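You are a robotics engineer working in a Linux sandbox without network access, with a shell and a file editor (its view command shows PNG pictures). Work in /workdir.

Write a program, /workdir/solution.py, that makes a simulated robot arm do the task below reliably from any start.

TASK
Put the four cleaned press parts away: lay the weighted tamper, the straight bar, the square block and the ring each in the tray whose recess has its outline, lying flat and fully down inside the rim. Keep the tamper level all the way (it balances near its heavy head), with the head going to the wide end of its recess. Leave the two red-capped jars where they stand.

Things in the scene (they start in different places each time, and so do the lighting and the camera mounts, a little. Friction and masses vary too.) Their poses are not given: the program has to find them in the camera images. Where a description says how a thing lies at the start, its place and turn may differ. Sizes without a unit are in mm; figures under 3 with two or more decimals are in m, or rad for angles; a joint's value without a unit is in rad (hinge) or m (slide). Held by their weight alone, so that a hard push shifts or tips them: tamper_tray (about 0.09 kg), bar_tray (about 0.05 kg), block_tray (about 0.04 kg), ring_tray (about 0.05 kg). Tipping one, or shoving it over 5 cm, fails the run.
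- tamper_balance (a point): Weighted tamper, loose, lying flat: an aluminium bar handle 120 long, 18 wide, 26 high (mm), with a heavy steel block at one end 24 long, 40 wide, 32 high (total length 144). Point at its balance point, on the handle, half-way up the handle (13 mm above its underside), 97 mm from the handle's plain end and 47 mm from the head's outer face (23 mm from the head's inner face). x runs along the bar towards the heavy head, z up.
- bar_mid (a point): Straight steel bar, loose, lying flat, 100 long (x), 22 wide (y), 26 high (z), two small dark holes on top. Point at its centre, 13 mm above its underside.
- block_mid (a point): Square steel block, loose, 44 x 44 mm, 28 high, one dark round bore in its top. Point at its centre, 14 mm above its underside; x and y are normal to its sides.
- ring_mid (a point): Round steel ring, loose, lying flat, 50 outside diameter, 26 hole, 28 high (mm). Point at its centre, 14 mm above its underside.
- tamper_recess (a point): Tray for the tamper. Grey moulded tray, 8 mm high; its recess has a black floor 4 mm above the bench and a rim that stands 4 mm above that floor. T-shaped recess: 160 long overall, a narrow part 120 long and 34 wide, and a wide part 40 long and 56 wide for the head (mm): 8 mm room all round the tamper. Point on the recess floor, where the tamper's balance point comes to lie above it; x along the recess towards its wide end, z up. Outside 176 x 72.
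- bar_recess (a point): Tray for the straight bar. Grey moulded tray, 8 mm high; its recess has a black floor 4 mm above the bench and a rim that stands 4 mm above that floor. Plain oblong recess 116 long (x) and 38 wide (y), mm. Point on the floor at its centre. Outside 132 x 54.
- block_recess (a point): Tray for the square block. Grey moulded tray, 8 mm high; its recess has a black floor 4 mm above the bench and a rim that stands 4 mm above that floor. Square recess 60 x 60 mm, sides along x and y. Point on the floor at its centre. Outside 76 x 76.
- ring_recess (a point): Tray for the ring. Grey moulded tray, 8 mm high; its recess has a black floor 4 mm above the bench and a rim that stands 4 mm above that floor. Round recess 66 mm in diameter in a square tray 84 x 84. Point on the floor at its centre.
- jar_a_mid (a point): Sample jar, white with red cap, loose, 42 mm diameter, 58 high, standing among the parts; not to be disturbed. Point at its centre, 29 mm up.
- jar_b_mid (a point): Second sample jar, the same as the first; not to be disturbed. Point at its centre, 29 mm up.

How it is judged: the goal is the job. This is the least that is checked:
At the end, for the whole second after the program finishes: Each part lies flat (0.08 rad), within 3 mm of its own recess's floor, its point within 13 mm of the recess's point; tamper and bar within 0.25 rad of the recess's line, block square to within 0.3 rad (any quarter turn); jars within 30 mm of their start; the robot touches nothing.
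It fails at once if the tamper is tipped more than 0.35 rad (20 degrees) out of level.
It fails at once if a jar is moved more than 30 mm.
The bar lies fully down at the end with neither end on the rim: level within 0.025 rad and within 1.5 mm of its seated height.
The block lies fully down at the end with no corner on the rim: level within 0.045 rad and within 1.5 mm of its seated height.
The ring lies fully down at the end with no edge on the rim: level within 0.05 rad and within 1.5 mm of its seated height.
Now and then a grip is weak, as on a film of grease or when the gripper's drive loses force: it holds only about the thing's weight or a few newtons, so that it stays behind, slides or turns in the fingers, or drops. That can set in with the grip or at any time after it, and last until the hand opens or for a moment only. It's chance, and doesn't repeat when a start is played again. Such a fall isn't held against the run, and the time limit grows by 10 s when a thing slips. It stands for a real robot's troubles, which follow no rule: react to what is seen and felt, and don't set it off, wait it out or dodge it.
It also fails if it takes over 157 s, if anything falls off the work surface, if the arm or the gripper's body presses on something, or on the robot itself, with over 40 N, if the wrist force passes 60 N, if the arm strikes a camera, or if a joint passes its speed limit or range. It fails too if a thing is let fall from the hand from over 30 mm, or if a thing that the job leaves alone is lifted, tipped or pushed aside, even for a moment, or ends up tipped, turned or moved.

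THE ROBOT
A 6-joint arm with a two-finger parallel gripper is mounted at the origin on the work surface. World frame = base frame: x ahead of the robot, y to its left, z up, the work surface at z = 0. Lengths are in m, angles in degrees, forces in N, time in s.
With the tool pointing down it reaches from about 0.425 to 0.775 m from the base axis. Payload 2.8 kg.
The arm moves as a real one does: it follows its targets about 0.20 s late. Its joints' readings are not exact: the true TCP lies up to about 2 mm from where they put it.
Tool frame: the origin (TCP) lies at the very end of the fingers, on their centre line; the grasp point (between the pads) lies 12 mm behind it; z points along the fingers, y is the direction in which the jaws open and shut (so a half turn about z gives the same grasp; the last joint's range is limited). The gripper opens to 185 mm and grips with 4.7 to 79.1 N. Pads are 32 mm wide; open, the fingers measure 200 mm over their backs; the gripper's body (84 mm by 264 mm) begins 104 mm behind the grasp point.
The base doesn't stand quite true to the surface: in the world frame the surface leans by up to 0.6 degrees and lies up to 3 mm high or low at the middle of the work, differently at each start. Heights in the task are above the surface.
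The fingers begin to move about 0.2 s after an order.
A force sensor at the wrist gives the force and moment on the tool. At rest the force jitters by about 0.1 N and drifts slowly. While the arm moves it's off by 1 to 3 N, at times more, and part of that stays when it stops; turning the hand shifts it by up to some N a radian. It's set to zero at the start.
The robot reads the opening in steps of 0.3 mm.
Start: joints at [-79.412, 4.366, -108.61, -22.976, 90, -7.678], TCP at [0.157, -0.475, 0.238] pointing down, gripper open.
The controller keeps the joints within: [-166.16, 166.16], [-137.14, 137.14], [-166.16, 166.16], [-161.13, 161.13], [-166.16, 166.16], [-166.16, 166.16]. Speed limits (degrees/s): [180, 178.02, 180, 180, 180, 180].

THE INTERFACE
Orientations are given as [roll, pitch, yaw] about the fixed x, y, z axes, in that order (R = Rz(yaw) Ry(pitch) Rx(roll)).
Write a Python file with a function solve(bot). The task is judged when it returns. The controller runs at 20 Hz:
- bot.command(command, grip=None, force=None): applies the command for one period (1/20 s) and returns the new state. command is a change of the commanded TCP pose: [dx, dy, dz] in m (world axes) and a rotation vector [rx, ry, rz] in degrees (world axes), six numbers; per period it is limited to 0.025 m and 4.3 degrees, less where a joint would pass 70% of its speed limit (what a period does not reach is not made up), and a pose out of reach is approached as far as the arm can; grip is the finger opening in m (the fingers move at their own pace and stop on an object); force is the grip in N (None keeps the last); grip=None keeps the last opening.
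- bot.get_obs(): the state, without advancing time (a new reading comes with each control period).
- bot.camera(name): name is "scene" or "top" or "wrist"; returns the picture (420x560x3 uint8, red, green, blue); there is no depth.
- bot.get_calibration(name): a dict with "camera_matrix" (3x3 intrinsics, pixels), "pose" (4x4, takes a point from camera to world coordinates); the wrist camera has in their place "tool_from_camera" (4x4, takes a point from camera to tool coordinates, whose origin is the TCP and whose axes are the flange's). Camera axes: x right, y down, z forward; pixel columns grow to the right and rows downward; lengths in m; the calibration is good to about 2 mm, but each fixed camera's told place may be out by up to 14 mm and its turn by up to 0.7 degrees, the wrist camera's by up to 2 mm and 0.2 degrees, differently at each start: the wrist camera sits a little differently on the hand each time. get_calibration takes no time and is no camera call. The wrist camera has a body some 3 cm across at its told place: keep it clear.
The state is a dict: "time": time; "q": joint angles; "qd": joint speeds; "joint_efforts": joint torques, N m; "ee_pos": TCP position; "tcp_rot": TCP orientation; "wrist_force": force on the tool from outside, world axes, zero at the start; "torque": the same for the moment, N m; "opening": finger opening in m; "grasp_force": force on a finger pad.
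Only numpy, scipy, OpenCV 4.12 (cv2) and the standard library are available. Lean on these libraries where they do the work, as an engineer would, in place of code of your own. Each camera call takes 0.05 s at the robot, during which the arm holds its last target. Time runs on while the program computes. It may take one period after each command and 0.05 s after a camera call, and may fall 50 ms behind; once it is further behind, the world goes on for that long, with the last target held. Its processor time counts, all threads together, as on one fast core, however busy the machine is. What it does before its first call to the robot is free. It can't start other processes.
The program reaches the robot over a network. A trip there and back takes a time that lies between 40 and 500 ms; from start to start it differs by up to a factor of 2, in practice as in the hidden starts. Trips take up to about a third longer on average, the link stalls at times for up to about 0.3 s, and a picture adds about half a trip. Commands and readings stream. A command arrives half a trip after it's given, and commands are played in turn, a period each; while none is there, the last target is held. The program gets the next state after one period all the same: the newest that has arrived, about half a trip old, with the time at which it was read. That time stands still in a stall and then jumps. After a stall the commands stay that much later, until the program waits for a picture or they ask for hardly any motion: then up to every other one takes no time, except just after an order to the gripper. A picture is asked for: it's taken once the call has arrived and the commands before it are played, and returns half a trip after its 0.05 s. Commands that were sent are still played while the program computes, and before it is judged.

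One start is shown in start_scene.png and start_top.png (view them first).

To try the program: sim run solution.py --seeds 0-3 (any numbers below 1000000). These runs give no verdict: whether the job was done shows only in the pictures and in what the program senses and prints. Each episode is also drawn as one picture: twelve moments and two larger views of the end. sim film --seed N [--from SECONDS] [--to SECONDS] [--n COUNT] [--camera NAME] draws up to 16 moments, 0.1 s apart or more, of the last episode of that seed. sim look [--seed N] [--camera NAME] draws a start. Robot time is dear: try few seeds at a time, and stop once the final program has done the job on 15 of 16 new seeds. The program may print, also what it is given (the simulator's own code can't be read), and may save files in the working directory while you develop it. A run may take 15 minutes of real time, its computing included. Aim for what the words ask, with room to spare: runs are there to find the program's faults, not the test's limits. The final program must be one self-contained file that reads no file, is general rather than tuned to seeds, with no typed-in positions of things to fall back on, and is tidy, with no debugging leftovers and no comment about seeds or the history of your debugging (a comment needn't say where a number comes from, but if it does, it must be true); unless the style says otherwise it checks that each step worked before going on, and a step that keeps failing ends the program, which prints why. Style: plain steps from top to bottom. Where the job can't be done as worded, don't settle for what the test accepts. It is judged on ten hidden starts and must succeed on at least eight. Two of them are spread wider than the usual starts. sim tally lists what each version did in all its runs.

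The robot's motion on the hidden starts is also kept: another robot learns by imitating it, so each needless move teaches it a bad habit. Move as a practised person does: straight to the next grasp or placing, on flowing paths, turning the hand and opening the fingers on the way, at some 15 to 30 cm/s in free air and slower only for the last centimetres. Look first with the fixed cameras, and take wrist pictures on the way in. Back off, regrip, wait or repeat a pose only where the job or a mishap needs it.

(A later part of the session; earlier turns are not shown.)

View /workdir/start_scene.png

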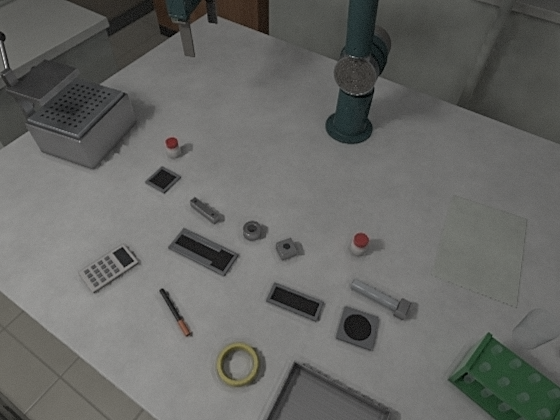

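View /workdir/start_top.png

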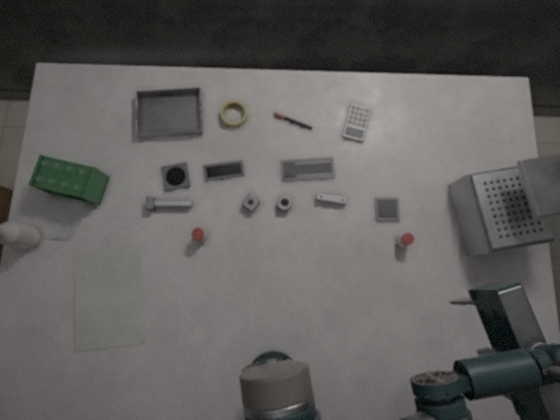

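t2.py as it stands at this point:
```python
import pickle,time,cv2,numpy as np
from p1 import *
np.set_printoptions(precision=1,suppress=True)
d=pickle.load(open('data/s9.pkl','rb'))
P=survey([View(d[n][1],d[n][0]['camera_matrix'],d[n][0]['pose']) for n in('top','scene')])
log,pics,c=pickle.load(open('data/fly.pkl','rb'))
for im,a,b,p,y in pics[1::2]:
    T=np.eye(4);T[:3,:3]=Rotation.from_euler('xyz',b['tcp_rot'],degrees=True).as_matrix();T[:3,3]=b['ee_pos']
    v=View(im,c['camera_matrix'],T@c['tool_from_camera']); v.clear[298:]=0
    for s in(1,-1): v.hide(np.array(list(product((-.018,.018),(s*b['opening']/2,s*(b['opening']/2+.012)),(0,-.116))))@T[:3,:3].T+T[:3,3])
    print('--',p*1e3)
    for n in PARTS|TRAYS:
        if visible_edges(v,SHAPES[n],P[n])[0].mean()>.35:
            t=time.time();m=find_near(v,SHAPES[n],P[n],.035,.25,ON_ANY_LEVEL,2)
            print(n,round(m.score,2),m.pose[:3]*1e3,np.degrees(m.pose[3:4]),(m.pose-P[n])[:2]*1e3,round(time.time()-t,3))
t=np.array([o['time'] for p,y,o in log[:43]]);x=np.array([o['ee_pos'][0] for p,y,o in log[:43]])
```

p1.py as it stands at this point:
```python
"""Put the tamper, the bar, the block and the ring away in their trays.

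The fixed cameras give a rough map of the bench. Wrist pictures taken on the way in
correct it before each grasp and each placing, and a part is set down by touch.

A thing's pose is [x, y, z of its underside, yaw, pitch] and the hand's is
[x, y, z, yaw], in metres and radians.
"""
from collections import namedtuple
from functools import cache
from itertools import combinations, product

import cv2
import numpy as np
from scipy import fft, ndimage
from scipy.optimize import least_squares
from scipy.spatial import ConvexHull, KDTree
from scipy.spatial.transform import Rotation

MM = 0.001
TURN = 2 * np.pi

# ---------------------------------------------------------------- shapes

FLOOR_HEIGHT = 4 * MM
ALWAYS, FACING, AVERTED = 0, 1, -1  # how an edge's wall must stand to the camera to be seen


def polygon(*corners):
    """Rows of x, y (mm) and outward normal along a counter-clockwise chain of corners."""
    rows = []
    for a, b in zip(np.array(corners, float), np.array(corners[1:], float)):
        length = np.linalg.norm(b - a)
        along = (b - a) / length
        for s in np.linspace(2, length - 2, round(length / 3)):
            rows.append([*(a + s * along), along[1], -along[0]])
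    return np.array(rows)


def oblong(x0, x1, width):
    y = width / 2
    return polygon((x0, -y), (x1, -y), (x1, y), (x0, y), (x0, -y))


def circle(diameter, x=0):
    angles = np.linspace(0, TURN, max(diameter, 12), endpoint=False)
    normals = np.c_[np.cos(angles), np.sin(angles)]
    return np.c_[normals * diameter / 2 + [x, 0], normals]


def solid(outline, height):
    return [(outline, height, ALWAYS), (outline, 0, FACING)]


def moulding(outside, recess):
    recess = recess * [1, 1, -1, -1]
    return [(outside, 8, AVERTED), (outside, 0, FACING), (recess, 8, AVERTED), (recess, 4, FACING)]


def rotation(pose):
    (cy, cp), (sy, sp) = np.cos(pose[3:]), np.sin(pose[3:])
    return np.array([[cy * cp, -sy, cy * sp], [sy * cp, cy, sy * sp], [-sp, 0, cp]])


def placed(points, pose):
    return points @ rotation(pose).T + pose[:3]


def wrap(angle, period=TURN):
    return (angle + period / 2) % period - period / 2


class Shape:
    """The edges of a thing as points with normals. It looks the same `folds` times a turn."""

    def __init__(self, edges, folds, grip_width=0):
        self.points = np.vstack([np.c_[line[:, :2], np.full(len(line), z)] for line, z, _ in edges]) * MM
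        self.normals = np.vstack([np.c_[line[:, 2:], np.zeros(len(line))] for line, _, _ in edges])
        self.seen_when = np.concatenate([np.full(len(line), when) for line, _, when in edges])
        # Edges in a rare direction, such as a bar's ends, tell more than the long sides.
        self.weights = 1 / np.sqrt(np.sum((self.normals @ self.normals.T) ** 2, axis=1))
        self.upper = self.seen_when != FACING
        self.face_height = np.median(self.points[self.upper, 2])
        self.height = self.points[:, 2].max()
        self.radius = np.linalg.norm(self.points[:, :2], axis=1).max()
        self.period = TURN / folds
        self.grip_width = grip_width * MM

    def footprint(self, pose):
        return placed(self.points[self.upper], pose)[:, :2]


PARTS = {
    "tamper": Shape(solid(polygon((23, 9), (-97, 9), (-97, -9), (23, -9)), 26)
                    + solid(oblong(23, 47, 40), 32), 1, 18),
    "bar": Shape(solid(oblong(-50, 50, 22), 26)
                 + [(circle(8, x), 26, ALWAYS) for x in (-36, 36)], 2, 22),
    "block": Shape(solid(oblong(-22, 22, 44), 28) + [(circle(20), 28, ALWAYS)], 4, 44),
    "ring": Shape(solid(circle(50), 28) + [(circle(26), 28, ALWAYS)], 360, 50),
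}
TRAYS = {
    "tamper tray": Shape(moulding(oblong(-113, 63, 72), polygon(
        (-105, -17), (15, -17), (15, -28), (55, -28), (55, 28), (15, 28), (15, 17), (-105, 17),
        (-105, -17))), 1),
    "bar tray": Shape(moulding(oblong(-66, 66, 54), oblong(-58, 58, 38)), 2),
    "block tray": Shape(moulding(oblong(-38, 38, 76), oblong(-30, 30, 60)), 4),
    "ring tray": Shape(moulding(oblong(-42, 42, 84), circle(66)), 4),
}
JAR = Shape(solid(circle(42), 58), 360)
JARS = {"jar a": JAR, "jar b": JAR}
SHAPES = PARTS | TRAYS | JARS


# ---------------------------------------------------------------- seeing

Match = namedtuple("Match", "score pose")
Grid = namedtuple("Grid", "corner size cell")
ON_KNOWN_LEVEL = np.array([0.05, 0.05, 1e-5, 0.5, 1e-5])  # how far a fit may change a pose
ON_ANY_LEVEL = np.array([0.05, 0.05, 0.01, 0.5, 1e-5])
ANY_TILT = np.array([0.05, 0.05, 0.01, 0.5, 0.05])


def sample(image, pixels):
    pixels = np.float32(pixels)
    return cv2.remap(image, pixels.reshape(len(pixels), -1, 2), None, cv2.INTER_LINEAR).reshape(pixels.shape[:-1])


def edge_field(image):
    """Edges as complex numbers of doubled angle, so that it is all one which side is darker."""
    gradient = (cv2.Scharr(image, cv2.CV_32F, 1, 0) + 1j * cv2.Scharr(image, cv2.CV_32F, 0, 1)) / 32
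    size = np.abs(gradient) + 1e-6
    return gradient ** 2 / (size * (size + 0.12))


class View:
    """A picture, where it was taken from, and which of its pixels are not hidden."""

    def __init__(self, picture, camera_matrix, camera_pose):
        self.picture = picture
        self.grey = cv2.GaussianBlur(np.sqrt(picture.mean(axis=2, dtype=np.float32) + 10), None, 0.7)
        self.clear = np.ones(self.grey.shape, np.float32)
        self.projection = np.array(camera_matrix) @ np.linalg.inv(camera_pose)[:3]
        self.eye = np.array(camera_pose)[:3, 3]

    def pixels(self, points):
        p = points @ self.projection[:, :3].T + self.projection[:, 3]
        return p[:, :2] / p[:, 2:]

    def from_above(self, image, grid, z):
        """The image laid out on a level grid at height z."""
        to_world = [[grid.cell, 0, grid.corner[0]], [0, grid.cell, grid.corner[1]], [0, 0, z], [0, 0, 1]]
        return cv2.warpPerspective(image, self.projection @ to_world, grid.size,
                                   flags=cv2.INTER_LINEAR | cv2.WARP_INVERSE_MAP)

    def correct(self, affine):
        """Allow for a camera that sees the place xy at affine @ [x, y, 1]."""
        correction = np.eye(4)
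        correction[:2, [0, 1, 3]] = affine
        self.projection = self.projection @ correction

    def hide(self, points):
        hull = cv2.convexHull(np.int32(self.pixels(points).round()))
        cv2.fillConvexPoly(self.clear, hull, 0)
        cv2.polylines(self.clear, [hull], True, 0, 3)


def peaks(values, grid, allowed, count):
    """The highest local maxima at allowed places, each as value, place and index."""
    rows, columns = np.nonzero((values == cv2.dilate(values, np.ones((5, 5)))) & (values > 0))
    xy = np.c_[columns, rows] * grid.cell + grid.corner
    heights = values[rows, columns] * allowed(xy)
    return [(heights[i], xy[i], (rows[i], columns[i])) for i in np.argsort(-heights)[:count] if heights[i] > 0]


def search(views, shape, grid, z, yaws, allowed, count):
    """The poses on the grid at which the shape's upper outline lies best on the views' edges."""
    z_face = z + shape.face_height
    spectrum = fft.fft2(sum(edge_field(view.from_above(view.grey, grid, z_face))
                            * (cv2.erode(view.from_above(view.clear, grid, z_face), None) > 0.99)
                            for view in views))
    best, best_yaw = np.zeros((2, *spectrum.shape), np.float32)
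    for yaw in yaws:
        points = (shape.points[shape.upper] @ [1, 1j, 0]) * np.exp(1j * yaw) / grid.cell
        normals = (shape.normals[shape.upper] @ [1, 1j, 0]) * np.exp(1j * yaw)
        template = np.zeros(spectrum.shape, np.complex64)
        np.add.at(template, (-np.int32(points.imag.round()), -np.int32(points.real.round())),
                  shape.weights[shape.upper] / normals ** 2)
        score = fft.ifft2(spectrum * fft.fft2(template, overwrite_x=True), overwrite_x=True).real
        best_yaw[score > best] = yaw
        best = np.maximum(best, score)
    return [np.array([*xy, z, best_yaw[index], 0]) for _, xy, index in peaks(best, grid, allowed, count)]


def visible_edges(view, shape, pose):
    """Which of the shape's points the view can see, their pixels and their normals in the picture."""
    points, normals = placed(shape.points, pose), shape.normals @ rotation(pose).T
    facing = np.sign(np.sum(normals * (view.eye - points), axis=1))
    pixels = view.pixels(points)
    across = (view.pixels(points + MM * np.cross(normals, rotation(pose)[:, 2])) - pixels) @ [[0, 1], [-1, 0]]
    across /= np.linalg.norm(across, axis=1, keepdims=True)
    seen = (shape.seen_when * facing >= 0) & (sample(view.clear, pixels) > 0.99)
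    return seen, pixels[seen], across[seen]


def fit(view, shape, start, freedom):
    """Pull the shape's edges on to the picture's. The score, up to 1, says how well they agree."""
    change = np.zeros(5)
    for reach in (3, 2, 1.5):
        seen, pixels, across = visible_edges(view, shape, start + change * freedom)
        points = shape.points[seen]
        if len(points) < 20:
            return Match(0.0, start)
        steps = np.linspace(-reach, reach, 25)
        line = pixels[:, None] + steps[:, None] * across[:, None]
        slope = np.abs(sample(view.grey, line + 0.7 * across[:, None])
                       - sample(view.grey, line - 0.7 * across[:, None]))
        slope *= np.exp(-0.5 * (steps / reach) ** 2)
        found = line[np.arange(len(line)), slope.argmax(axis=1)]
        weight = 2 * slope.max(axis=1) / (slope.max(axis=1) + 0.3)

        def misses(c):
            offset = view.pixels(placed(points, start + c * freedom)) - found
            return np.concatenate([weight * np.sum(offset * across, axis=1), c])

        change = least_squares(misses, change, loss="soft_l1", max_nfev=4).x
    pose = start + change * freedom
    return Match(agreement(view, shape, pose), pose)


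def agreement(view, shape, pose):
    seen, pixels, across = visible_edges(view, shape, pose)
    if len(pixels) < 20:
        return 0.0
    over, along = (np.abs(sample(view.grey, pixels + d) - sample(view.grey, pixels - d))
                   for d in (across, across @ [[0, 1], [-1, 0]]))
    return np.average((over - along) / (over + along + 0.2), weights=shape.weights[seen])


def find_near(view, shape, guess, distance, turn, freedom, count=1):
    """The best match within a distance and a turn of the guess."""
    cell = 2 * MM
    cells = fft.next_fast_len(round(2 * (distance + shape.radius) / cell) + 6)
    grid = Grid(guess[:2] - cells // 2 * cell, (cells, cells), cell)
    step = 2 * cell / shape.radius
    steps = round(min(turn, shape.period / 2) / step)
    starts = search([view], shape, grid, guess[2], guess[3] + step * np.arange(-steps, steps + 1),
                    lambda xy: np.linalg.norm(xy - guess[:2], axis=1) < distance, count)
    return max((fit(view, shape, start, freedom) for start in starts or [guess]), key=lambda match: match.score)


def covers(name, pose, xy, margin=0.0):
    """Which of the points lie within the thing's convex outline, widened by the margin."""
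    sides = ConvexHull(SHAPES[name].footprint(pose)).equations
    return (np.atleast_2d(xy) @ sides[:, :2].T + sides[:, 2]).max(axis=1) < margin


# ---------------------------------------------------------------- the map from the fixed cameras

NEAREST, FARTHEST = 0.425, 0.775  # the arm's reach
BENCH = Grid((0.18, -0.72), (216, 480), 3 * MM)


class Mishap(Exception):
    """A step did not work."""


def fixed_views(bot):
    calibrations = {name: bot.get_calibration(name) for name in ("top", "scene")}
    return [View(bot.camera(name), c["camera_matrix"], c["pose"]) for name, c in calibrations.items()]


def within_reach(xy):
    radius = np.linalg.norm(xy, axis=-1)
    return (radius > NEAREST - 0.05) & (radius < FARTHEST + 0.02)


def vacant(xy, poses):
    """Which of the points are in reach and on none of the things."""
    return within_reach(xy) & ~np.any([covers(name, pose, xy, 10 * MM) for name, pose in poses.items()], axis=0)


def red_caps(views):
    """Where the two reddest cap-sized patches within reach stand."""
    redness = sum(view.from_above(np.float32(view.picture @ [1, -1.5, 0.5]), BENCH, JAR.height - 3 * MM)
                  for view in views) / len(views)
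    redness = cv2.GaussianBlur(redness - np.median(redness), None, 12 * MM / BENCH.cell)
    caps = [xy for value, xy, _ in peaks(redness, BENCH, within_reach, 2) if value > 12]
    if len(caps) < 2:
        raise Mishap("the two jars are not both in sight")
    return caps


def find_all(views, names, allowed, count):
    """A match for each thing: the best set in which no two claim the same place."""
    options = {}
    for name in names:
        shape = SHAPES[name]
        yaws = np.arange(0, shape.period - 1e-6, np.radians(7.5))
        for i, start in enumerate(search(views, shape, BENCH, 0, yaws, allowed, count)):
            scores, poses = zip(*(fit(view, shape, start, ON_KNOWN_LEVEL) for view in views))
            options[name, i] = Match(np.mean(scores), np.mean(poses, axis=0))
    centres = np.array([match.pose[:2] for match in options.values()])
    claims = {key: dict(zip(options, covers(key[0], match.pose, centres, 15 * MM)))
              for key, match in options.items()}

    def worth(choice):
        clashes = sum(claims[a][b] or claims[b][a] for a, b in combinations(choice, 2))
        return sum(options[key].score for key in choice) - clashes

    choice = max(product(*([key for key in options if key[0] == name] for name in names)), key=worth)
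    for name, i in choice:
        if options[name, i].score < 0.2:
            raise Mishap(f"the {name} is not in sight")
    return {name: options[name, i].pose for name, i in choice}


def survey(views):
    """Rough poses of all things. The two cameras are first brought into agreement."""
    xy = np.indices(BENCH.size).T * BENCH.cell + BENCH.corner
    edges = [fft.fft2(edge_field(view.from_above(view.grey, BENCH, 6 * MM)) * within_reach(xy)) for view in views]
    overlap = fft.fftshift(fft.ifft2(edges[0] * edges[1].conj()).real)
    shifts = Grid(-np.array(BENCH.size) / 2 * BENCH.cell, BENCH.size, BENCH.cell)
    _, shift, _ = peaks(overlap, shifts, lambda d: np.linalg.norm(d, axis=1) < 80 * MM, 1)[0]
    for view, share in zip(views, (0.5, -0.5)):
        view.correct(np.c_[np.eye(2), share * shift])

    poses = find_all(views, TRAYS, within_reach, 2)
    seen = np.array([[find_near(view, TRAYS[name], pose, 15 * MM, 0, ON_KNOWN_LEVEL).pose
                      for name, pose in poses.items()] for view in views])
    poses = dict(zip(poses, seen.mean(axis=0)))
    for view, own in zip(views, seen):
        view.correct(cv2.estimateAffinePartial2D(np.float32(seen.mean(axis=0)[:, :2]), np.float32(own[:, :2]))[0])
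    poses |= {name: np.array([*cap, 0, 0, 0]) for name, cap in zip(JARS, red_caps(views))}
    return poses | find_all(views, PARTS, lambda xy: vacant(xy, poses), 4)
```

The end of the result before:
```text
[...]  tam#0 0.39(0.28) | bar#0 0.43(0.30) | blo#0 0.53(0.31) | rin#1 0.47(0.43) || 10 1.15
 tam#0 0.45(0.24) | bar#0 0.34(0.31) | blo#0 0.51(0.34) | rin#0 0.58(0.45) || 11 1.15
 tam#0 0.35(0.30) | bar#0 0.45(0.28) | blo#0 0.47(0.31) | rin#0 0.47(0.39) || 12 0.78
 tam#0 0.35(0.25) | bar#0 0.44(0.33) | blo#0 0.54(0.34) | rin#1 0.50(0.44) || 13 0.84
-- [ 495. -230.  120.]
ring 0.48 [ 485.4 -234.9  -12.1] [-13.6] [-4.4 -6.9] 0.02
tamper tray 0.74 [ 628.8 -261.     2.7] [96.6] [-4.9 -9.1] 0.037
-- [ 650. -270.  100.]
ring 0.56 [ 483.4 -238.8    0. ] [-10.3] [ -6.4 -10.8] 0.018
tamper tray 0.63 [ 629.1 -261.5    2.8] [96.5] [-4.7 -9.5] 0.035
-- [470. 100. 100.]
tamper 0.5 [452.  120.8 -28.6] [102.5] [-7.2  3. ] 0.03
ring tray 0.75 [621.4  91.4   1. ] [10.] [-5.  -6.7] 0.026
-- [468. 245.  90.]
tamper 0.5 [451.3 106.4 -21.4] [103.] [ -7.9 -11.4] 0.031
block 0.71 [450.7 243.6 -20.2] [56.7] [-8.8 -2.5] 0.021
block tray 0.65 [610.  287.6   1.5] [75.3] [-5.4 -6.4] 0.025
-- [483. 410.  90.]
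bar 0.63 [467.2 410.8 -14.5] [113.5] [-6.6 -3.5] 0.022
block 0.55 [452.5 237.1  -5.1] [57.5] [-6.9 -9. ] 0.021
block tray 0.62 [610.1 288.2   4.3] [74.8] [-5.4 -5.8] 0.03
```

```bash
cd /workdir; cat >> t2.py <<'E'
R=[]
for k,n in[(1,'ring'),(5,'tamper'),(7,'tamper'),(7,'block'),(9,'bar'),(9,'block')]:
    im,a,b,p,y=pics[k]
    T=np.eye(4);T[:3,:3]=Rotation.from_euler('xyz',b['tcp_rot'],degrees=True).as_matrix();T[:3,3]=b['ee_pos']
    v=View(im,c['camera_matrix'],T@c['tool_from_camera']); g=P[n].copy(); g[2]=.0025
    m=find_near(v,SHAPES[n],g,.035,.25,ON_KNOWN_LEVEL,3); print(n,m.score,m.pose*1e3)
    _,px,_=visible_edges(v,SHAPES[n],m.pose)
    big=cv2.resize(cv2.copyMakeBorder(im,100,100,100,100,0),None,fx=5,fy=5,interpolation=cv2.INTER_CUBIC)
    for u in px: cv2.circle(big,tuple(int(q) for q in (u+100)*5+2.5),1,(255,0,0),-1)
    u=((px.max(0)+px.min(0))/2+100).astype(int)*5
    R.append(big[u[1]-420:u[1]+420,u[0]-250:u[0]+250])
cv2.imwrite('m2.png',np.vstack([np.hstack(R[:3]),np.hstack(R[3:])])[...,::-1])
E
python3 t2.py | tail -6
```

View /workdir/m2.png

```text
ring 0.462020871847084 [ 485.1 -238.5    2.5 -294.3    0. ]
tamper 0.49208273493445653 [ 453.7  109.1    2.5 1792.5    0. ]
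tamper 0.40072423369484883 [ 454.8  108.3    2.5 1789.4    0. ]
block 0.5292149691588498 [454.2 239.    2.5 970.8  -0. ]
bar 0.5157021836943377 [ 468.3  407.     2.5 1988.7    0. ]
block 0.4999071262292808 [ 454.   239.5    2.5 1009.1   -0. ]
```

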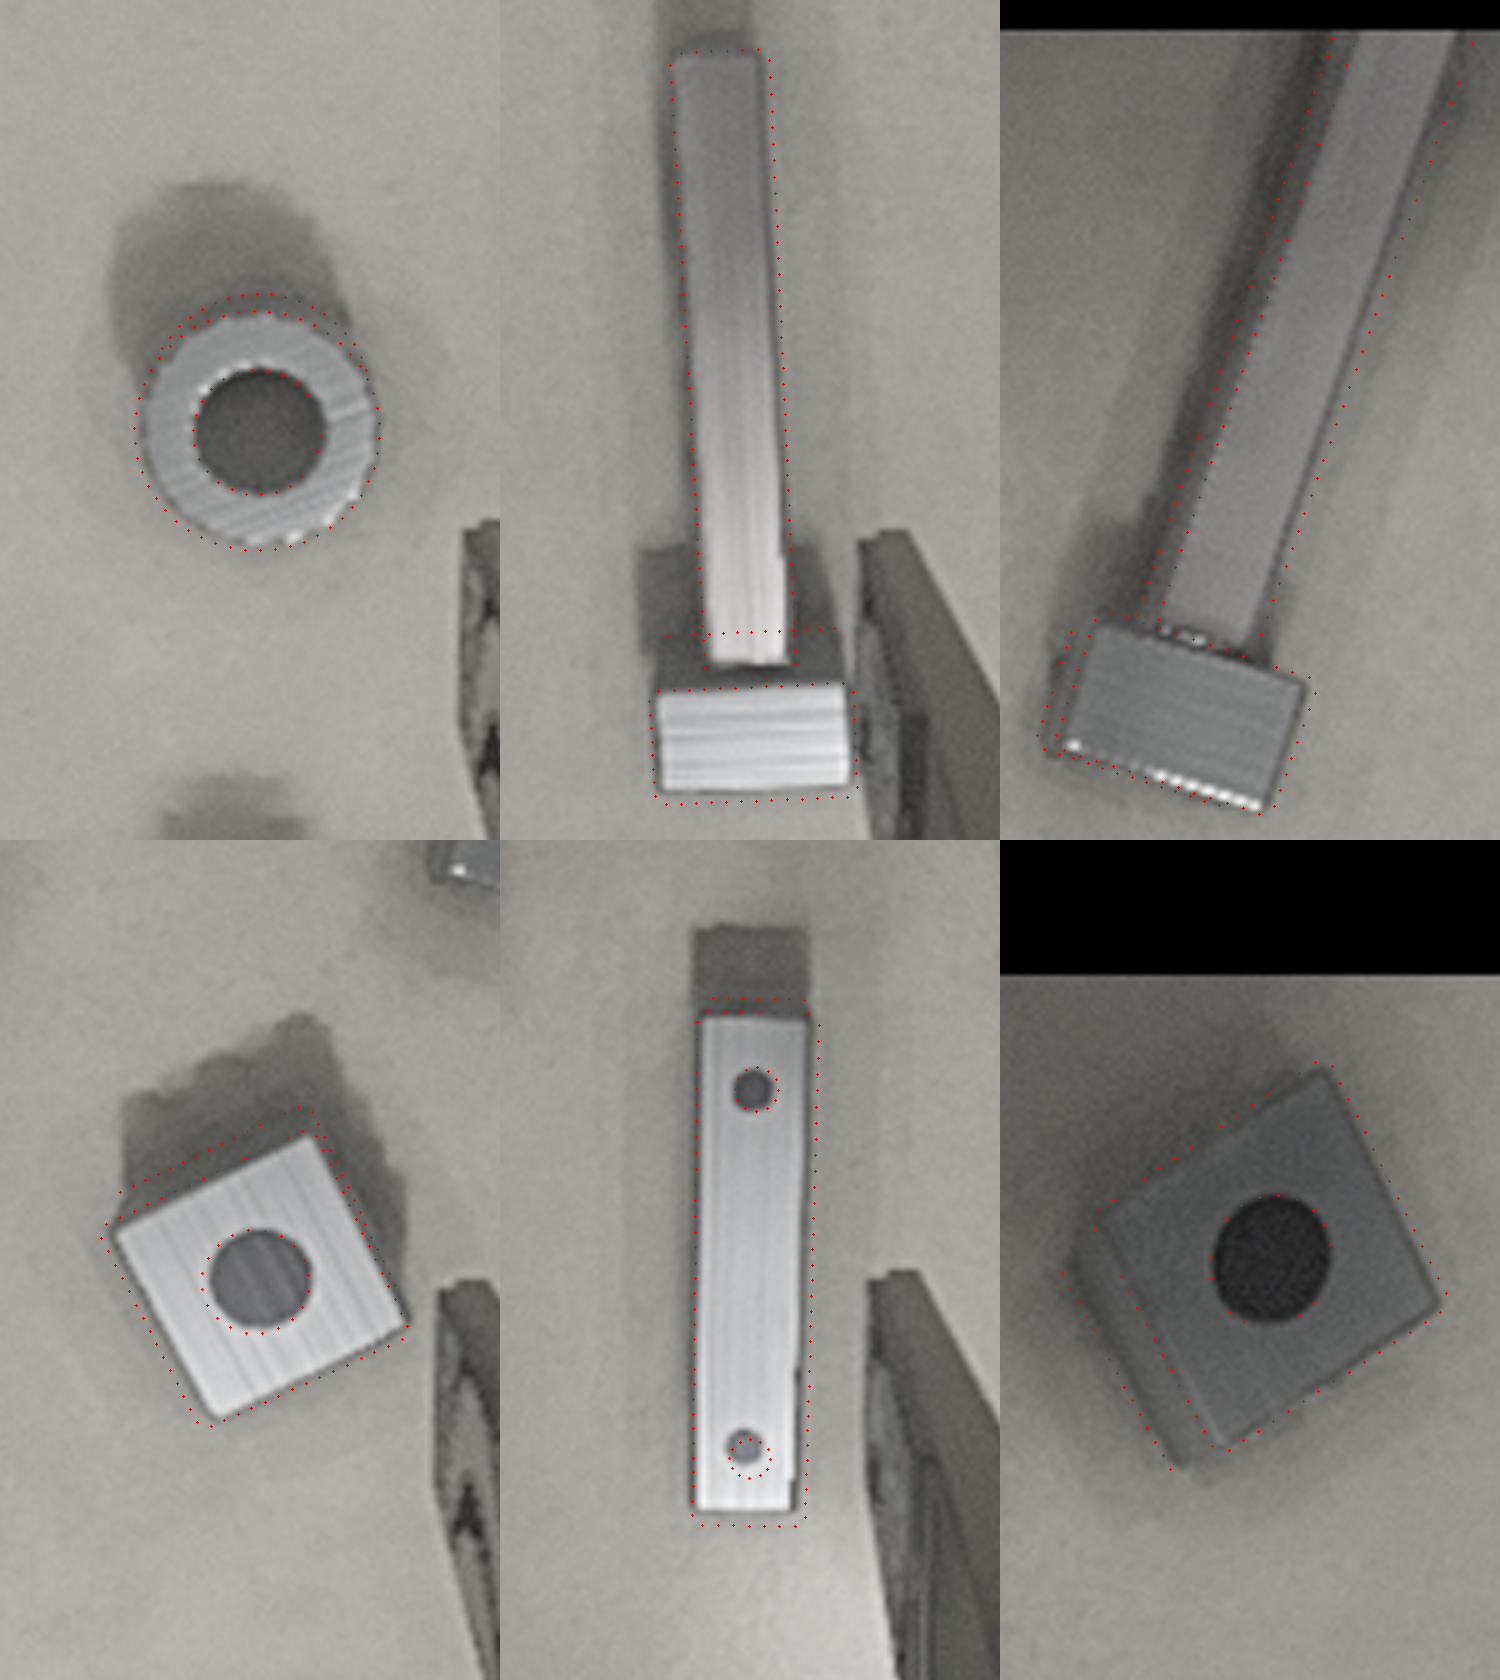

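```bash
cd /workdir; python3 - <<'E'
s=open('p1.py').read()
s=s.replace('''    return [(outline, height, ALWAYS), (outline, 0, FACING)]''','''    top = np.c_[outline[:, :2] - BEVEL * outline[:, 2:], outline[:, 2:]]
    return [(top, height, ALWAYS), (outline, 0, FACING)]''').replace('(-36, 36)','(-35, 35)')
s=s.replace('FLOOR_HEIGHT = 4 * MM\n','FLOOR_HEIGHT, RIM_HEIGHT = 4 * MM, 8 * MM\nROOM = 8 * MM  # between a centred part and its rim\nBEVEL = 1.2  # mm, on the parts\' upper edges\n')
open('p1.py','w').write(s)
E
cat > p2.py <<'E'


class Bench:
    """Where the things lie, and the plane of the bench as measured on the trays."""

    def __init__(self, poses):
        self.poses = poses  # with z counted from the bench
        self.rough = set(poses)
        self.information = np.diag(np.array([3 * MM, 0.006, 0.006]) ** -2.0)
        self.evidence = np.zeros(3)
        self.middle = np.mean([pose[:2] for pose in poses.values()], axis=0)

    def height(self, xy):
        plane = np.linalg.solve(self.information, self.evidence)
        return plane[0] + (xy - self.middle) @ plane[1:]

    def doubt(self, a, b):
        """Standard deviation of the difference in height between two places."""
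        return np.sqrt((a - b) @ np.linalg.inv(self.information)[1:, 1:] @ (a - b))

    def pose(self, name):
        return self.poses[name] + [0, 0, self.height(self.poses[name][:2]), 0, 0]

    def others(self, name):
        return {other: self.pose(other) for other in self.poses if other != name}

    def note(self, name, pose):
        self.poses[name] = pose - [0, 0, self.height(pose[:2]), 0, 0]
        self.rough.discard(name)

    def measure_tray(self, view, name):
        """Correct a tray, the plane and the still rough poses. Tells whether the tray was seen."""
        score, pose = find_near(view, TRAYS[name], self.pose(name), 35 * MM, 0.2, ON_ANY_LEVEL)
        if score < 0.35:
            return False
        if name in self.rough:
            self.rough.remove(name)
            for other in self.rough:
                self.poses[other][:2] += pose[:2] - self.poses[name][:2]
        self.poses[name] = pose * [1, 1, 0, 1, 0]
        row = np.array([1, *(pose[:2] - self.middle)])
        weight = (share_in_view(view, TRAYS[name], pose) / MM) ** 2
        self.information += weight * np.outer(row, row)
        self.evidence += weight * row * pose[2]
        return True


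# ---------------------------------------------------------------- moving

PERIOD = 0.05
TRAVEL_SPEED, LIFT_SPEED, FINAL_SPEED, TOUCH_SPEED = 0.28, 0.16, 0.08, 0.006
TURN_SPEED = np.radians(70)
WRIST_RANGE = np.radians(155)
CLEARANCE = 22 * MM  # kept above whatever the hand passes over
GRIP_FORCE = 30.0
TIP_HEIGHT = 9 * MM  # finger ends above a held part's underside, which keeps them off the rim
FINGER_WIDTH, FINGER_THICKNESS, FINGER_LENGTH = 32 * MM, 8 * MM, 116 * MM
GRIPPER_BODY = np.array(list(product((-42, 42), (-132, 132), (116,)))) * MM


def finger_ends(opening):
    sides = [sign * (opening / 2 + out) for sign in (-1, 1) for out in (0, FINGER_THICKNESS)]
    return np.array(list(product(np.linspace(-0.5, 0.5, 5) * FINGER_WIDTH, sides, (0,))))


def level(hand):
    return np.append(hand, 0)


def carried(hand, hold):
    """The pose of a part that has the pose `hold` relative to the hand."""
    return np.array([*placed(hold[:3], level(hand)), hand[3] + hold[3], hold[4]])


def relative(pose, hand):
    return np.array([*(pose[:3] - hand[:3]) @ rotation(level(hand)), pose[3] - hand[3], pose[4]])


class Arm:
    """The robot with its tool pointing down."""

    def __init__(self, bot):
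        self.bot = bot
        self.state = bot.get_obs()
        self.target = np.array([*self.state["ee_pos"], np.radians(self.state["tcp_rot"][2])])
        self.wrist_zero = np.radians(self.state["q"][5]) + self.target[3] - np.arctan2(*self.target[1::-1])

    def hand(self):
        """The hand's measured pose."""
        yaw = self.target[3] + wrap(np.radians(self.state["tcp_rot"][2]) - self.target[3])
        return np.array([*self.state["ee_pos"], yaw])

    def can_turn_to(self, xy, yaw):
        return abs(self.wrist_zero + np.arctan2(xy[1], xy[0]) - yaw) < WRIST_RANGE

    def upward_force(self):
        return self.state["wrist_force"][2]

    def step(self, target=None, grip=None):
        change = np.zeros(4) if target is None else target - self.target
        self.state = self.bot.command([*change[:3], 0, 0, np.degrees(change[3])], grip=grip, force=GRIP_FORCE)
        self.target = self.target + change

    def wait_until(self, condition, seconds):
        for _ in range(round(seconds / PERIOD)):
            if condition():
                return True
            self.step()
        return condition()

    def path(self, waypoints, speeds):
        """One target a period along the waypoints, with rounded corners and a soft start and stop."""
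        points = np.vstack([self.target, waypoints])
        legs = np.diff(points, axis=0)
        durations = np.maximum(np.linalg.norm(legs[:, :3], axis=1) / speeds, np.abs(legs[:, 3]) / TURN_SPEED)
        times = np.append(0, np.cumsum(durations + 1e-6))
        ticks = np.arange(-3 * PERIOD, times[-1] + 5 * PERIOD, PERIOD)
        targets = np.array([np.interp(ticks, times, axis) for axis in points.T]).T
        window = np.hanning(11)
        return ndimage.convolve1d(targets, window / window.sum(), axis=0, mode="nearest")

    def look(self):
        """A wrist picture with the hand masked out."""
        for _ in range(2):  # the arm trails its targets
            self.step()
        picture = self.bot.camera("wrist")
        self.state = self.bot.get_obs()
        calibration = self.bot.get_calibration("wrist")
        tool = np.eye(4)
        tool[:3, :3] = Rotation.from_euler("xyz", self.state["tcp_rot"], degrees=True).as_matrix()
        tool[:3, 3] = self.state["ee_pos"]
        view = View(picture, calibration["camera_matrix"], tool @ calibration["tool_from_camera"])
        x, y = FINGER_WIDTH / 2 + 2 * MM, self.state["opening"] / 2
        boxes = [((-x, x), (sign * y, sign * (y + 1.5 * FINGER_THICKNESS)), (0, -FINGER_LENGTH)) for sign in (-1, 1)]
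        boxes.append(((-0.05, x + 2 * MM), (-0.14, 0.14), (4 * MM - FINGER_LENGTH,)))
        for box in boxes:
            view.hide(np.array(list(product(*box))) @ tool[:3, :3].T + tool[:3, 3])
        return view


def route(arm, bench, goal, outline, hang=0.0, load=None):
    """Targets that take the hand up, then as straight as the things on the way allow to the goal.

    The outline is that of the fingers and their load, which hangs `hang` below the finger ends.
    """
    along = np.linspace(0, 1, 30)
    line = arm.target + along[:, None] * (goal - arm.target)
    radius = np.linalg.norm(line[:, :2], axis=1)
    line[:, :2] *= np.maximum(1, min(NEAREST + 0.01, radius[0], radius[-1]) / radius)[:, None]
    swept = np.array([placed(outline, level(hand))[:, :2] for hand in line])
    ground = bench.height(line[:, :2]) + RIM_HEIGHT
    for name, pose in bench.others(load).items():
        gaps = KDTree(SHAPES[name].footprint(pose)).query(swept, distance_upper_bound=30 * MM)[0]
        near = np.isfinite(gaps).any(axis=1)
        ground[near] = np.maximum(ground[near], pose[2] + SHAPES[name].height)
    lowest = np.maximum(line[:, 2], ground + CLEARANCE + hang)
    hull = ConvexHull(np.vstack([np.c_[along, lowest], [0.5, -1]]))
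    crest = np.sort(hull.vertices)[:-1]
    line[:, 2] = np.interp(along, along[crest], lowest[crest])
    return arm.path(line, [LIFT_SPEED] + [TRAVEL_SPEED] * (len(line) - 1))


# ---------------------------------------------------------------- choosing the next move

Move = namedtuple("Move", "name pick place opening risk")


def possible_moves(arm, bench, name):
    """The ways to take a part and lay it down, each with a penalty in seconds for crowding."""
    shape, part, tray = PARTS[name], bench.pose(name), bench.pose(name + " tray")
    footprints = {other: SHAPES[other].footprint(pose) for other, pose in bench.others(name).items()}
    everything = KDTree(np.vstack(list(footprints.values())))
    standing = KDTree(np.vstack([points for other, points in footprints.items() if other not in TRAYS]))

    def crowding(hand, opening, things):
        gap = things.query(placed(finger_ends(opening), level(hand))[:, :2])[0].min()
        # Past the ends of the row of known things the bench is not known to be clear.
        body = placed(GRIPPER_BODY, level(hand))[:, 1]
        overhang = max(0, body.max() - everything.maxes[1], everything.mins[1] - body.min())
        return max(0, 3 - gap / (5 * MM)) ** 2 + 5 * overhang

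    if name == "ring":
        yaws, turns = arm.target[3] + np.radians(np.arange(-120, 121, 15)), np.radians([-45, 0, 45])
    else:
        yaws = wrap(part[3]) + min(shape.period, np.pi) * np.arange(-5, 6)
        turns = wrap(tray[3] - part[3], shape.period) + shape.period * np.arange(-1, 2)
    moves = []
    for yaw, turn in product(yaws, turns):
        if arm.can_turn_to(part, yaw) and arm.can_turn_to(tray, yaw + turn):
            pick, place = (*part[:3], yaw), (*tray[:3], yaw + turn)
            risk, opening = min((crowding(pick, shape.grip_width + spare, everything) + penalty,
                                 shape.grip_width + spare) for spare, penalty in ((24 * MM, 0), (12 * MM, 2)))
            moves.append(Move(name, pick, place, opening, risk + crowding(place, shape.grip_width, standing)))
    if not moves:
        raise Mishap(f"the wrist cannot turn the {name} into its tray")
    return moves


def next_move(arm, bench, names):
    """The first move of the shortest way to put the named parts away."""
    moves = {name: possible_moves(arm, bench, name) for name in names}

    def effort(a, b):
        return dist(a[:2], b[:2]) / TRAVEL_SPEED + 0.7 * abs(a[3] - b[3]) / TURN_SPEED

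    @cache
    def best(hand, left):
        return min(((effort(hand, move.pick) + effort(move.pick, move.place) + move.risk
                     + best(move.place, left - {name})[0], move) for name in left for move in moves[name]),
                   default=(0, None))

    return best(tuple(arm.target), frozenset(names))[1]


# ---------------------------------------------------------------- the steps

LOOK_HEIGHT, SEEK_HEIGHT = 80 * MM, 140 * MM
PART_SEEN = 0.28  # least score of a part in a wrist picture


def go_above(arm, bench, hand, height, opening):
    """Travel empty, setting the fingers once they are above the parts."""
    goal = np.add(hand, [0, 0, height, 0])
    for target in route(arm, bench, goal, finger_ends(max(opening, arm.state["opening"]))):
        free = target[2] > bench.height(target[:2]) + 40 * MM
        arm.step(target, grip=opening if free else None)


def approach(arm, bench, move, left):
    """Go above the part and measure it, and any empty tray in view, with the wrist camera."""
    go_above(arm, bench, move.pick, LOOK_HEIGHT, move.opening)
    view = arm.look()
    for tray in (name + " tray" for name in left):
        if tray in bench.rough and share_in_view(view, TRAYS[tray], bench.pose(tray)) > 0.7:
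            bench.measure_tray(view, tray)
    score, pose = find_near(view, PARTS[move.name], bench.pose(move.name), 40 * MM, 0.3, ON_KNOWN_LEVEL, 3)
    if score < PART_SEEN:
        raise Mishap(f"the {move.name} is not where it was expected")
    bench.note(move.name, pose)


def grasp(arm, bench, move):
    """Close the fingers on the part's balance point."""
    shape, part = PARTS[move.name], bench.pose(move.name)
    yaw = move.pick[3] + wrap(part[3] - move.pick[3], min(shape.period, np.pi))
    above, down = ([*part[:2], part[2] + z, yaw] for z in (shape.height + 15 * MM, TIP_HEIGHT))
    unloaded = arm.upward_force()
    for target in arm.path([above, down], [LIFT_SPEED, FINAL_SPEED]):
        arm.step(target)
        if arm.upward_force() > unloaded + 10:
            arm.step(arm.target + [0, 0, 20 * MM, 0])
            raise Mishap(f"the fingers met something on the way down to the {move.name}")
    arm.step(grip=0.0)
    if not arm.wait_until(lambda: arm.state["grasp_force"] > 0.7 * GRIP_FORCE, 1.5):
        raise Mishap(f"no firm grip on the {move.name}")
    if arm.state["opening"] < shape.grip_width - 4 * MM:
        raise Mishap(f"the fingers missed the {move.name}")
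    return arm.hand()


def check_held(arm, bench, name, hold):
    """Keep track of the part while the fingers have it, and notice when they lose it."""
    if arm.state["opening"] < PARTS[name].grip_width - 4 * MM:
        raise Mishap(f"the {name} slipped out of the fingers")
    bench.poses[name] = carried(arm.hand(), hold) * [1, 1, 0, 1, 0]


def carry(arm, bench, move, grasped_at):
    """Bring the part over its tray and measure both. Returns how it is held, and its height's doubt."""
    name, shape, tray = move.name, PARTS[move.name], move.name + " tray"
    support = bench.poses[name][2]
    hold = relative(bench.pose(name), grasped_at)
    hold[3] = wrap(hold[3], shape.period)
    outline = np.vstack([finger_ends(shape.grip_width), placed(shape.points[::3], hold)])
    goal = np.array([*bench.pose(tray)[:3], move.place[3]])
    for target in route(arm, bench, goal, outline, TIP_HEIGHT, name):
        arm.step(target)
        check_held(arm, bench, name, hold)

    view = arm.look()
    check_held(arm, bench, name, hold)
    expected = carried(arm.hand(), hold)
    firm = find_near(view, shape, expected, 10 * MM, 0.05, ON_KNOWN_LEVEL)
    loose = fit(view, shape, firm.pose, ANY_TILT)
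    view.hide(placed(shape.points, firm.pose))
    if not bench.measure_tray(view, tray) and tray in bench.rough:
        raise Mishap(f"the {tray} is not where it was expected")
    if firm.score > PART_SEEN:
        hold = relative(firm.pose, arm.hand())
    hold[2] = bench.height(grasped_at[:2]) + support - grasped_at[2]
    return hold, 2 * MM + 2 * bench.doubt(grasped_at[:2], goal[:2])


def set_down(arm, bench, name, hold, doubt):
    """Lower the part into the recess until the floor takes its weight."""
    tray = bench.pose(name + " tray")
    yaw = arm.target[3] + wrap(tray[3] - hold[3] - arm.target[3], PARTS[name].period)
    seat = np.array([*tray[:3], yaw]) + [0, 0, FLOOR_HEIGHT, 0]
    seat[:3] -= rotation(level(seat)) @ hold[:3]
    hanging = arm.upward_force()
    heights = (doubt + 10 * MM, doubt, -doubt - 4 * MM)
    for target in arm.path([seat + [0, 0, z, 0] for z in heights], [LIFT_SPEED, FINAL_SPEED / 2, TOUCH_SPEED]):
        arm.step(target)
        check_held(arm, bench, name, hold)
        if arm.upward_force() > hanging + 3:
            arm.step(np.array([*target[:2], arm.hand()[2] - 0.5 * MM, target[3]]))
            return
    raise Mishap(f"the {name} did not meet the floor of its recess")


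def let_go(arm, name):
    opening = max(arm.state["opening"], PARTS[name].grip_width) + 14 * MM
    arm.step(grip=opening)
    if not arm.wait_until(lambda: arm.state["opening"] > opening - 12 * MM, 2):
        raise Mishap("the fingers do not open")


def check_seated(arm, bench, name):
    """See that the released part lies inside the rim all round."""
    shape = PARTS[name]
    seat = bench.pose(name + " tray") + [0, 0, FLOOR_HEIGHT, 0, 0]
    score, pose = find_near(arm.look(), shape, seat, 15 * MM, 0.15, ON_KNOWN_LEVEL)
    seat[3] = pose[3] + wrap(seat[3] - pose[3], shape.period)
    offset = np.linalg.norm(shape.footprint(pose) - shape.footprint(seat), axis=1).max()
    if score < PART_SEEN or offset > ROOM - 2 * MM:
        raise Mishap(f"the {name} does not lie inside its rim")
    bench.note(name, pose)


def solve(bot):
    arm = Arm(bot)
    bench = Bench(survey(fixed_views(bot)))
    left = list(PARTS)
    while left:
        move = next_move(arm, bench, left)
        approach(arm, bench, move, left)
        grasped_at = grasp(arm, bench, move)
        hold, doubt = carry(arm, bench, move, grasped_at)
        set_down(arm, bench, move.name, hold, doubt)
        let_go(arm, move.name)
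        check_seated(arm, bench, move.name)
        left.remove(move.name)
    for target in arm.path([arm.target + [0, 0, 60 * MM, 0]], [LIFT_SPEED]):
        arm.step(target)
E
python3 - <<'E'
s=open('/workdir/p1.py').read()+open('/workdir/p2.py').read()
s=s.replace('from itertools import combinations, product\n','from itertools import combinations, product\nfrom math import dist\n')
s=s.replace('def fit(view','''def share_in_view(view, shape, pose):
    return np.mean(sample(view.clear, view.pixels(placed(shape.points, pose))))


def fit(view''')
open('/workdir/solution.py','w').write(s)
E
cat > tail.py <<'E'


# ===== development recorder (not part of the solution)
import pickle as _pk, traceback as _tb, sys as _sys
np.set_printoptions(precision=1, suppress=True, linewidth=200)
class _Rec:
    def __init__(s, bot): s.b=bot; s.log=[]; s.pics=[]; s.phase=''; s.n=0; s.calls=[]; s.weak=False
    def get_obs(s): return s.b.get_obs()
    def get_calibration(s,n): return s.b.get_calibration(n)
    def camera(s,n):
        im=s.b.camera(n); s.pics.append((n,im,s.b.get_obs(),s.b.get_calibration(n),s.phase)); return im
    def command(s,c,grip=None,force=None):
        s.n+=1
        if FAULTS and FAULTS[0]==(s.phase,s.n) or (s.phase,s.n) in FAULTS:
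            FAULTS.remove((s.phase,s.n)); print('  INJECT drop',s.phase); s.weak=4; s.w=s.b.get_obs()['opening']+.002
        if s.weak:
            s.weak-=1; grip=s.w if s.weak else 0.0
        o=s.b.command(c,grip=grip,force=force); s.log.append((s.phase,np.array(c),grip,o)); return o
_solve=solve
def solve(bot):
    r=_Rec(bot); G=globals()
    def ph(n):
        f=G[n]
        def w(*a,**k):
            nm=[x if isinstance(x,str) else x.name for x in a if isinstance(x,(str,Move))]
            r.phase=n+' '+(nm[0] if nm else ''); r.n=0
            if n=='approach': print('%.1f'%bot.get_obs()['time'],r.phase,'yaw',np.degrees([a[2].pick[3],a[2].place[3]]),'risk %.1f'%a[2].risk)
            out=f(*a,**k)
            if n=='set_down':
                arm,bench,name,hold,doubt=a
                print('   touch err %.1f doubt %.1f hold'%(1e3*(arm.hand()[2]+hold[2]-bench.pose(name+' tray')[2]-.004),doubt*1e3),hold[:3]*1e3,np.degrees(hold[3:]))
            return out
        G[n]=w
    for n in ('approach','grasp','carry','set_down','let_go','check_seated','find_again','release','right_up'):
        if n in G: ph(n)
    fn=find_near
    def w(view,shape,guess,*a):
        m=fn(view,shape,guess,*a); n=[k for k,v in SHAPES.items() if v is shape]; n=n[0] if n else '?'
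        if r.phase:
            r.calls.append((len(r.pics)-1,n,m.score,m.pose,visible_edges(view,shape,m.pose)[1],guess.copy(),a))
            if VERBOSE: print('    ',r.phase,':',n,'%.2f'%m.score,m.pose[:3]*1e3,'d',(m.pose-guess)[:3]*1e3,np.degrees((m.pose-guess)[3:]))
        return m
    G['find_near']=w
    try: _solve(r)
    except Exception: _tb.print_exc(file=_sys.stdout)
    k=int(abs(bot.get_calibration('top')['pose'][0][3])*1e9%1e6); print('KEY',k)
    _pk.dump((r.log,r.pics,r.calls),open('data/run_%d.pkl'%k,'wb'))
E
cat > go.sh <<'E'
# usage: go.sh seeds verbose faults
(cat solution.py tail.py; echo "VERBOSE=${2:-0}"; echo "FAULTS=${3:-[]}") > dev.py
sim run dev.py --seeds $1 | tee o.txt
python3 - <<'P'
import re,os
for s,k in re.findall(r'seed (\d+): .*?KEY (\d+)',open('o.txt').read(),re.S): os.rename(f'data/run_{k}.pkl',f'data/r{s}.pkl')
P
E
bash go.sh 9 1
```

```text
seed 9: ran (41.89 s, 0.59 s of it while the program computed)
  peaks (forces smoothed over 0.04 s; joint_speed as a share of its limit): {'wrist_N': 15.82, 'joint_speed': 0.5}
  printed:
    1.2 approach ring yaw [-56.7 -56.7] risk 0.0
         approach ring : tamper tray 0.78 [ 633.3 -259.     3.4] d [-0.4 -7.   3.4] [0.4 0. ]
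         approach ring : bar tray 0.77 [657.6 -84.1   4.9] d [-2.5 -1.4  2.3] [0.3 0. ]
         approach ring : ring 0.47 [ 490.5 -236.9    3.5] d [ 2.9 -2.5  0. ] [ 5.5 -0. ]
         carry ring : ring 0.62 [620.1  88.8  34. ] d [-2.3  1.2 -0. ] [2.1 0. ]
         carry ring : ring tray 0.55 [624.3  94.4   5.1] d [0.7 4.8 1.2] [-0.4 -0. ]
       touch err -2.9 doubt 5.3 hold [ -3.1  -1.1 -10.2] [2.1 0. ]
         check_seated ring : ring 0.57 [626.3  93.1   8.2] d [ 2.1 -1.3 -0. ] [-5.2  0. ]
    11.3 approach block yaw [-34.2 -15. ] risk 0.0
         approach block : block tray 0.57 [604.4 291.8   2.3] d [-8.9  1.4 -2.1] [1.1 0. ]
         approach block : block 0.66 [448.7 240.5   2.5] d [ 0.3 -2.6 -0. ] [ 1.6 -0. ]
         carry block : block 0.50 [606.6 290.   31.6] d [ 6.3 -2.9 -0. ] [-1.3  0. ]
         carry block : block tray 0.70 [614.8 286.8   0.6] d [10.4 -5.  -2.1] [-0.3 -0. ]
       touch err 1.3 doubt 3.9 hold [  6.4  -1.1 -10.7] [-1.3  0. ]
         check_seated block : block 0.67 [616.7 287.4   6.4] d [ 1.9  0.5 -0. ] [-0.3  0. ]
    19.5 approach bar yaw [-65.9 -80.3] risk 0.9
         approach bar : bar 0.62 [465.5 409.6   1.7] d [ 2.5 -1.8 -0. ] [-1.7  0. ]
         carry bar : bar 0.68 [654.9 -85.9  34. ] d [-0.4 -3.8 -0. ] [ 0.8 -0. ]
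         carry bar : bar tray 0.70 [658.3 -88.5   2.9] d [ 0.7 -4.4 -0.7] [ 0.1 -0. ]
       touch err -1.4 doubt 5.0 hold [  3.2  -1.3 -10.5] [ 0.8 -0. ]
         check_seated bar : bar 0.68 [660.7 -90.1   7.5] d [ 2.4 -1.6 -0. ] [-0.9  0. ]
    29.5 approach tamper yaw [-76.2 -83.2] risk 0.0
         approach tamper : tamper 0.56 [451.2 110.7   2.5] d [ 3.4 -4.3 -0. ] [-1.  0.]
         carry tamper : tamper 0.62 [ 631.4 -266.4   33.1] d [ 0.2 -9.1  0. ] [0.5 0. ]
         carry tamper : tamper tray 0.56 [ 632.2 -271.1    2.3] d [ -1.1 -12.2  -1.6] [-0.1  0. ]
       touch err -1.3 doubt 4.5 hold [  8.7  -1.3 -10.6] [180.4   0. ]
         check_seated tamper : tamper 0.65 [ 634.  -267.     7.5] d [ 1.8  4.1 -0. ] [-0.4 -0. ]
    KEY 664543
seed 9 drawn, picture: /workdir/pics/film_17_9.png
1 run
```

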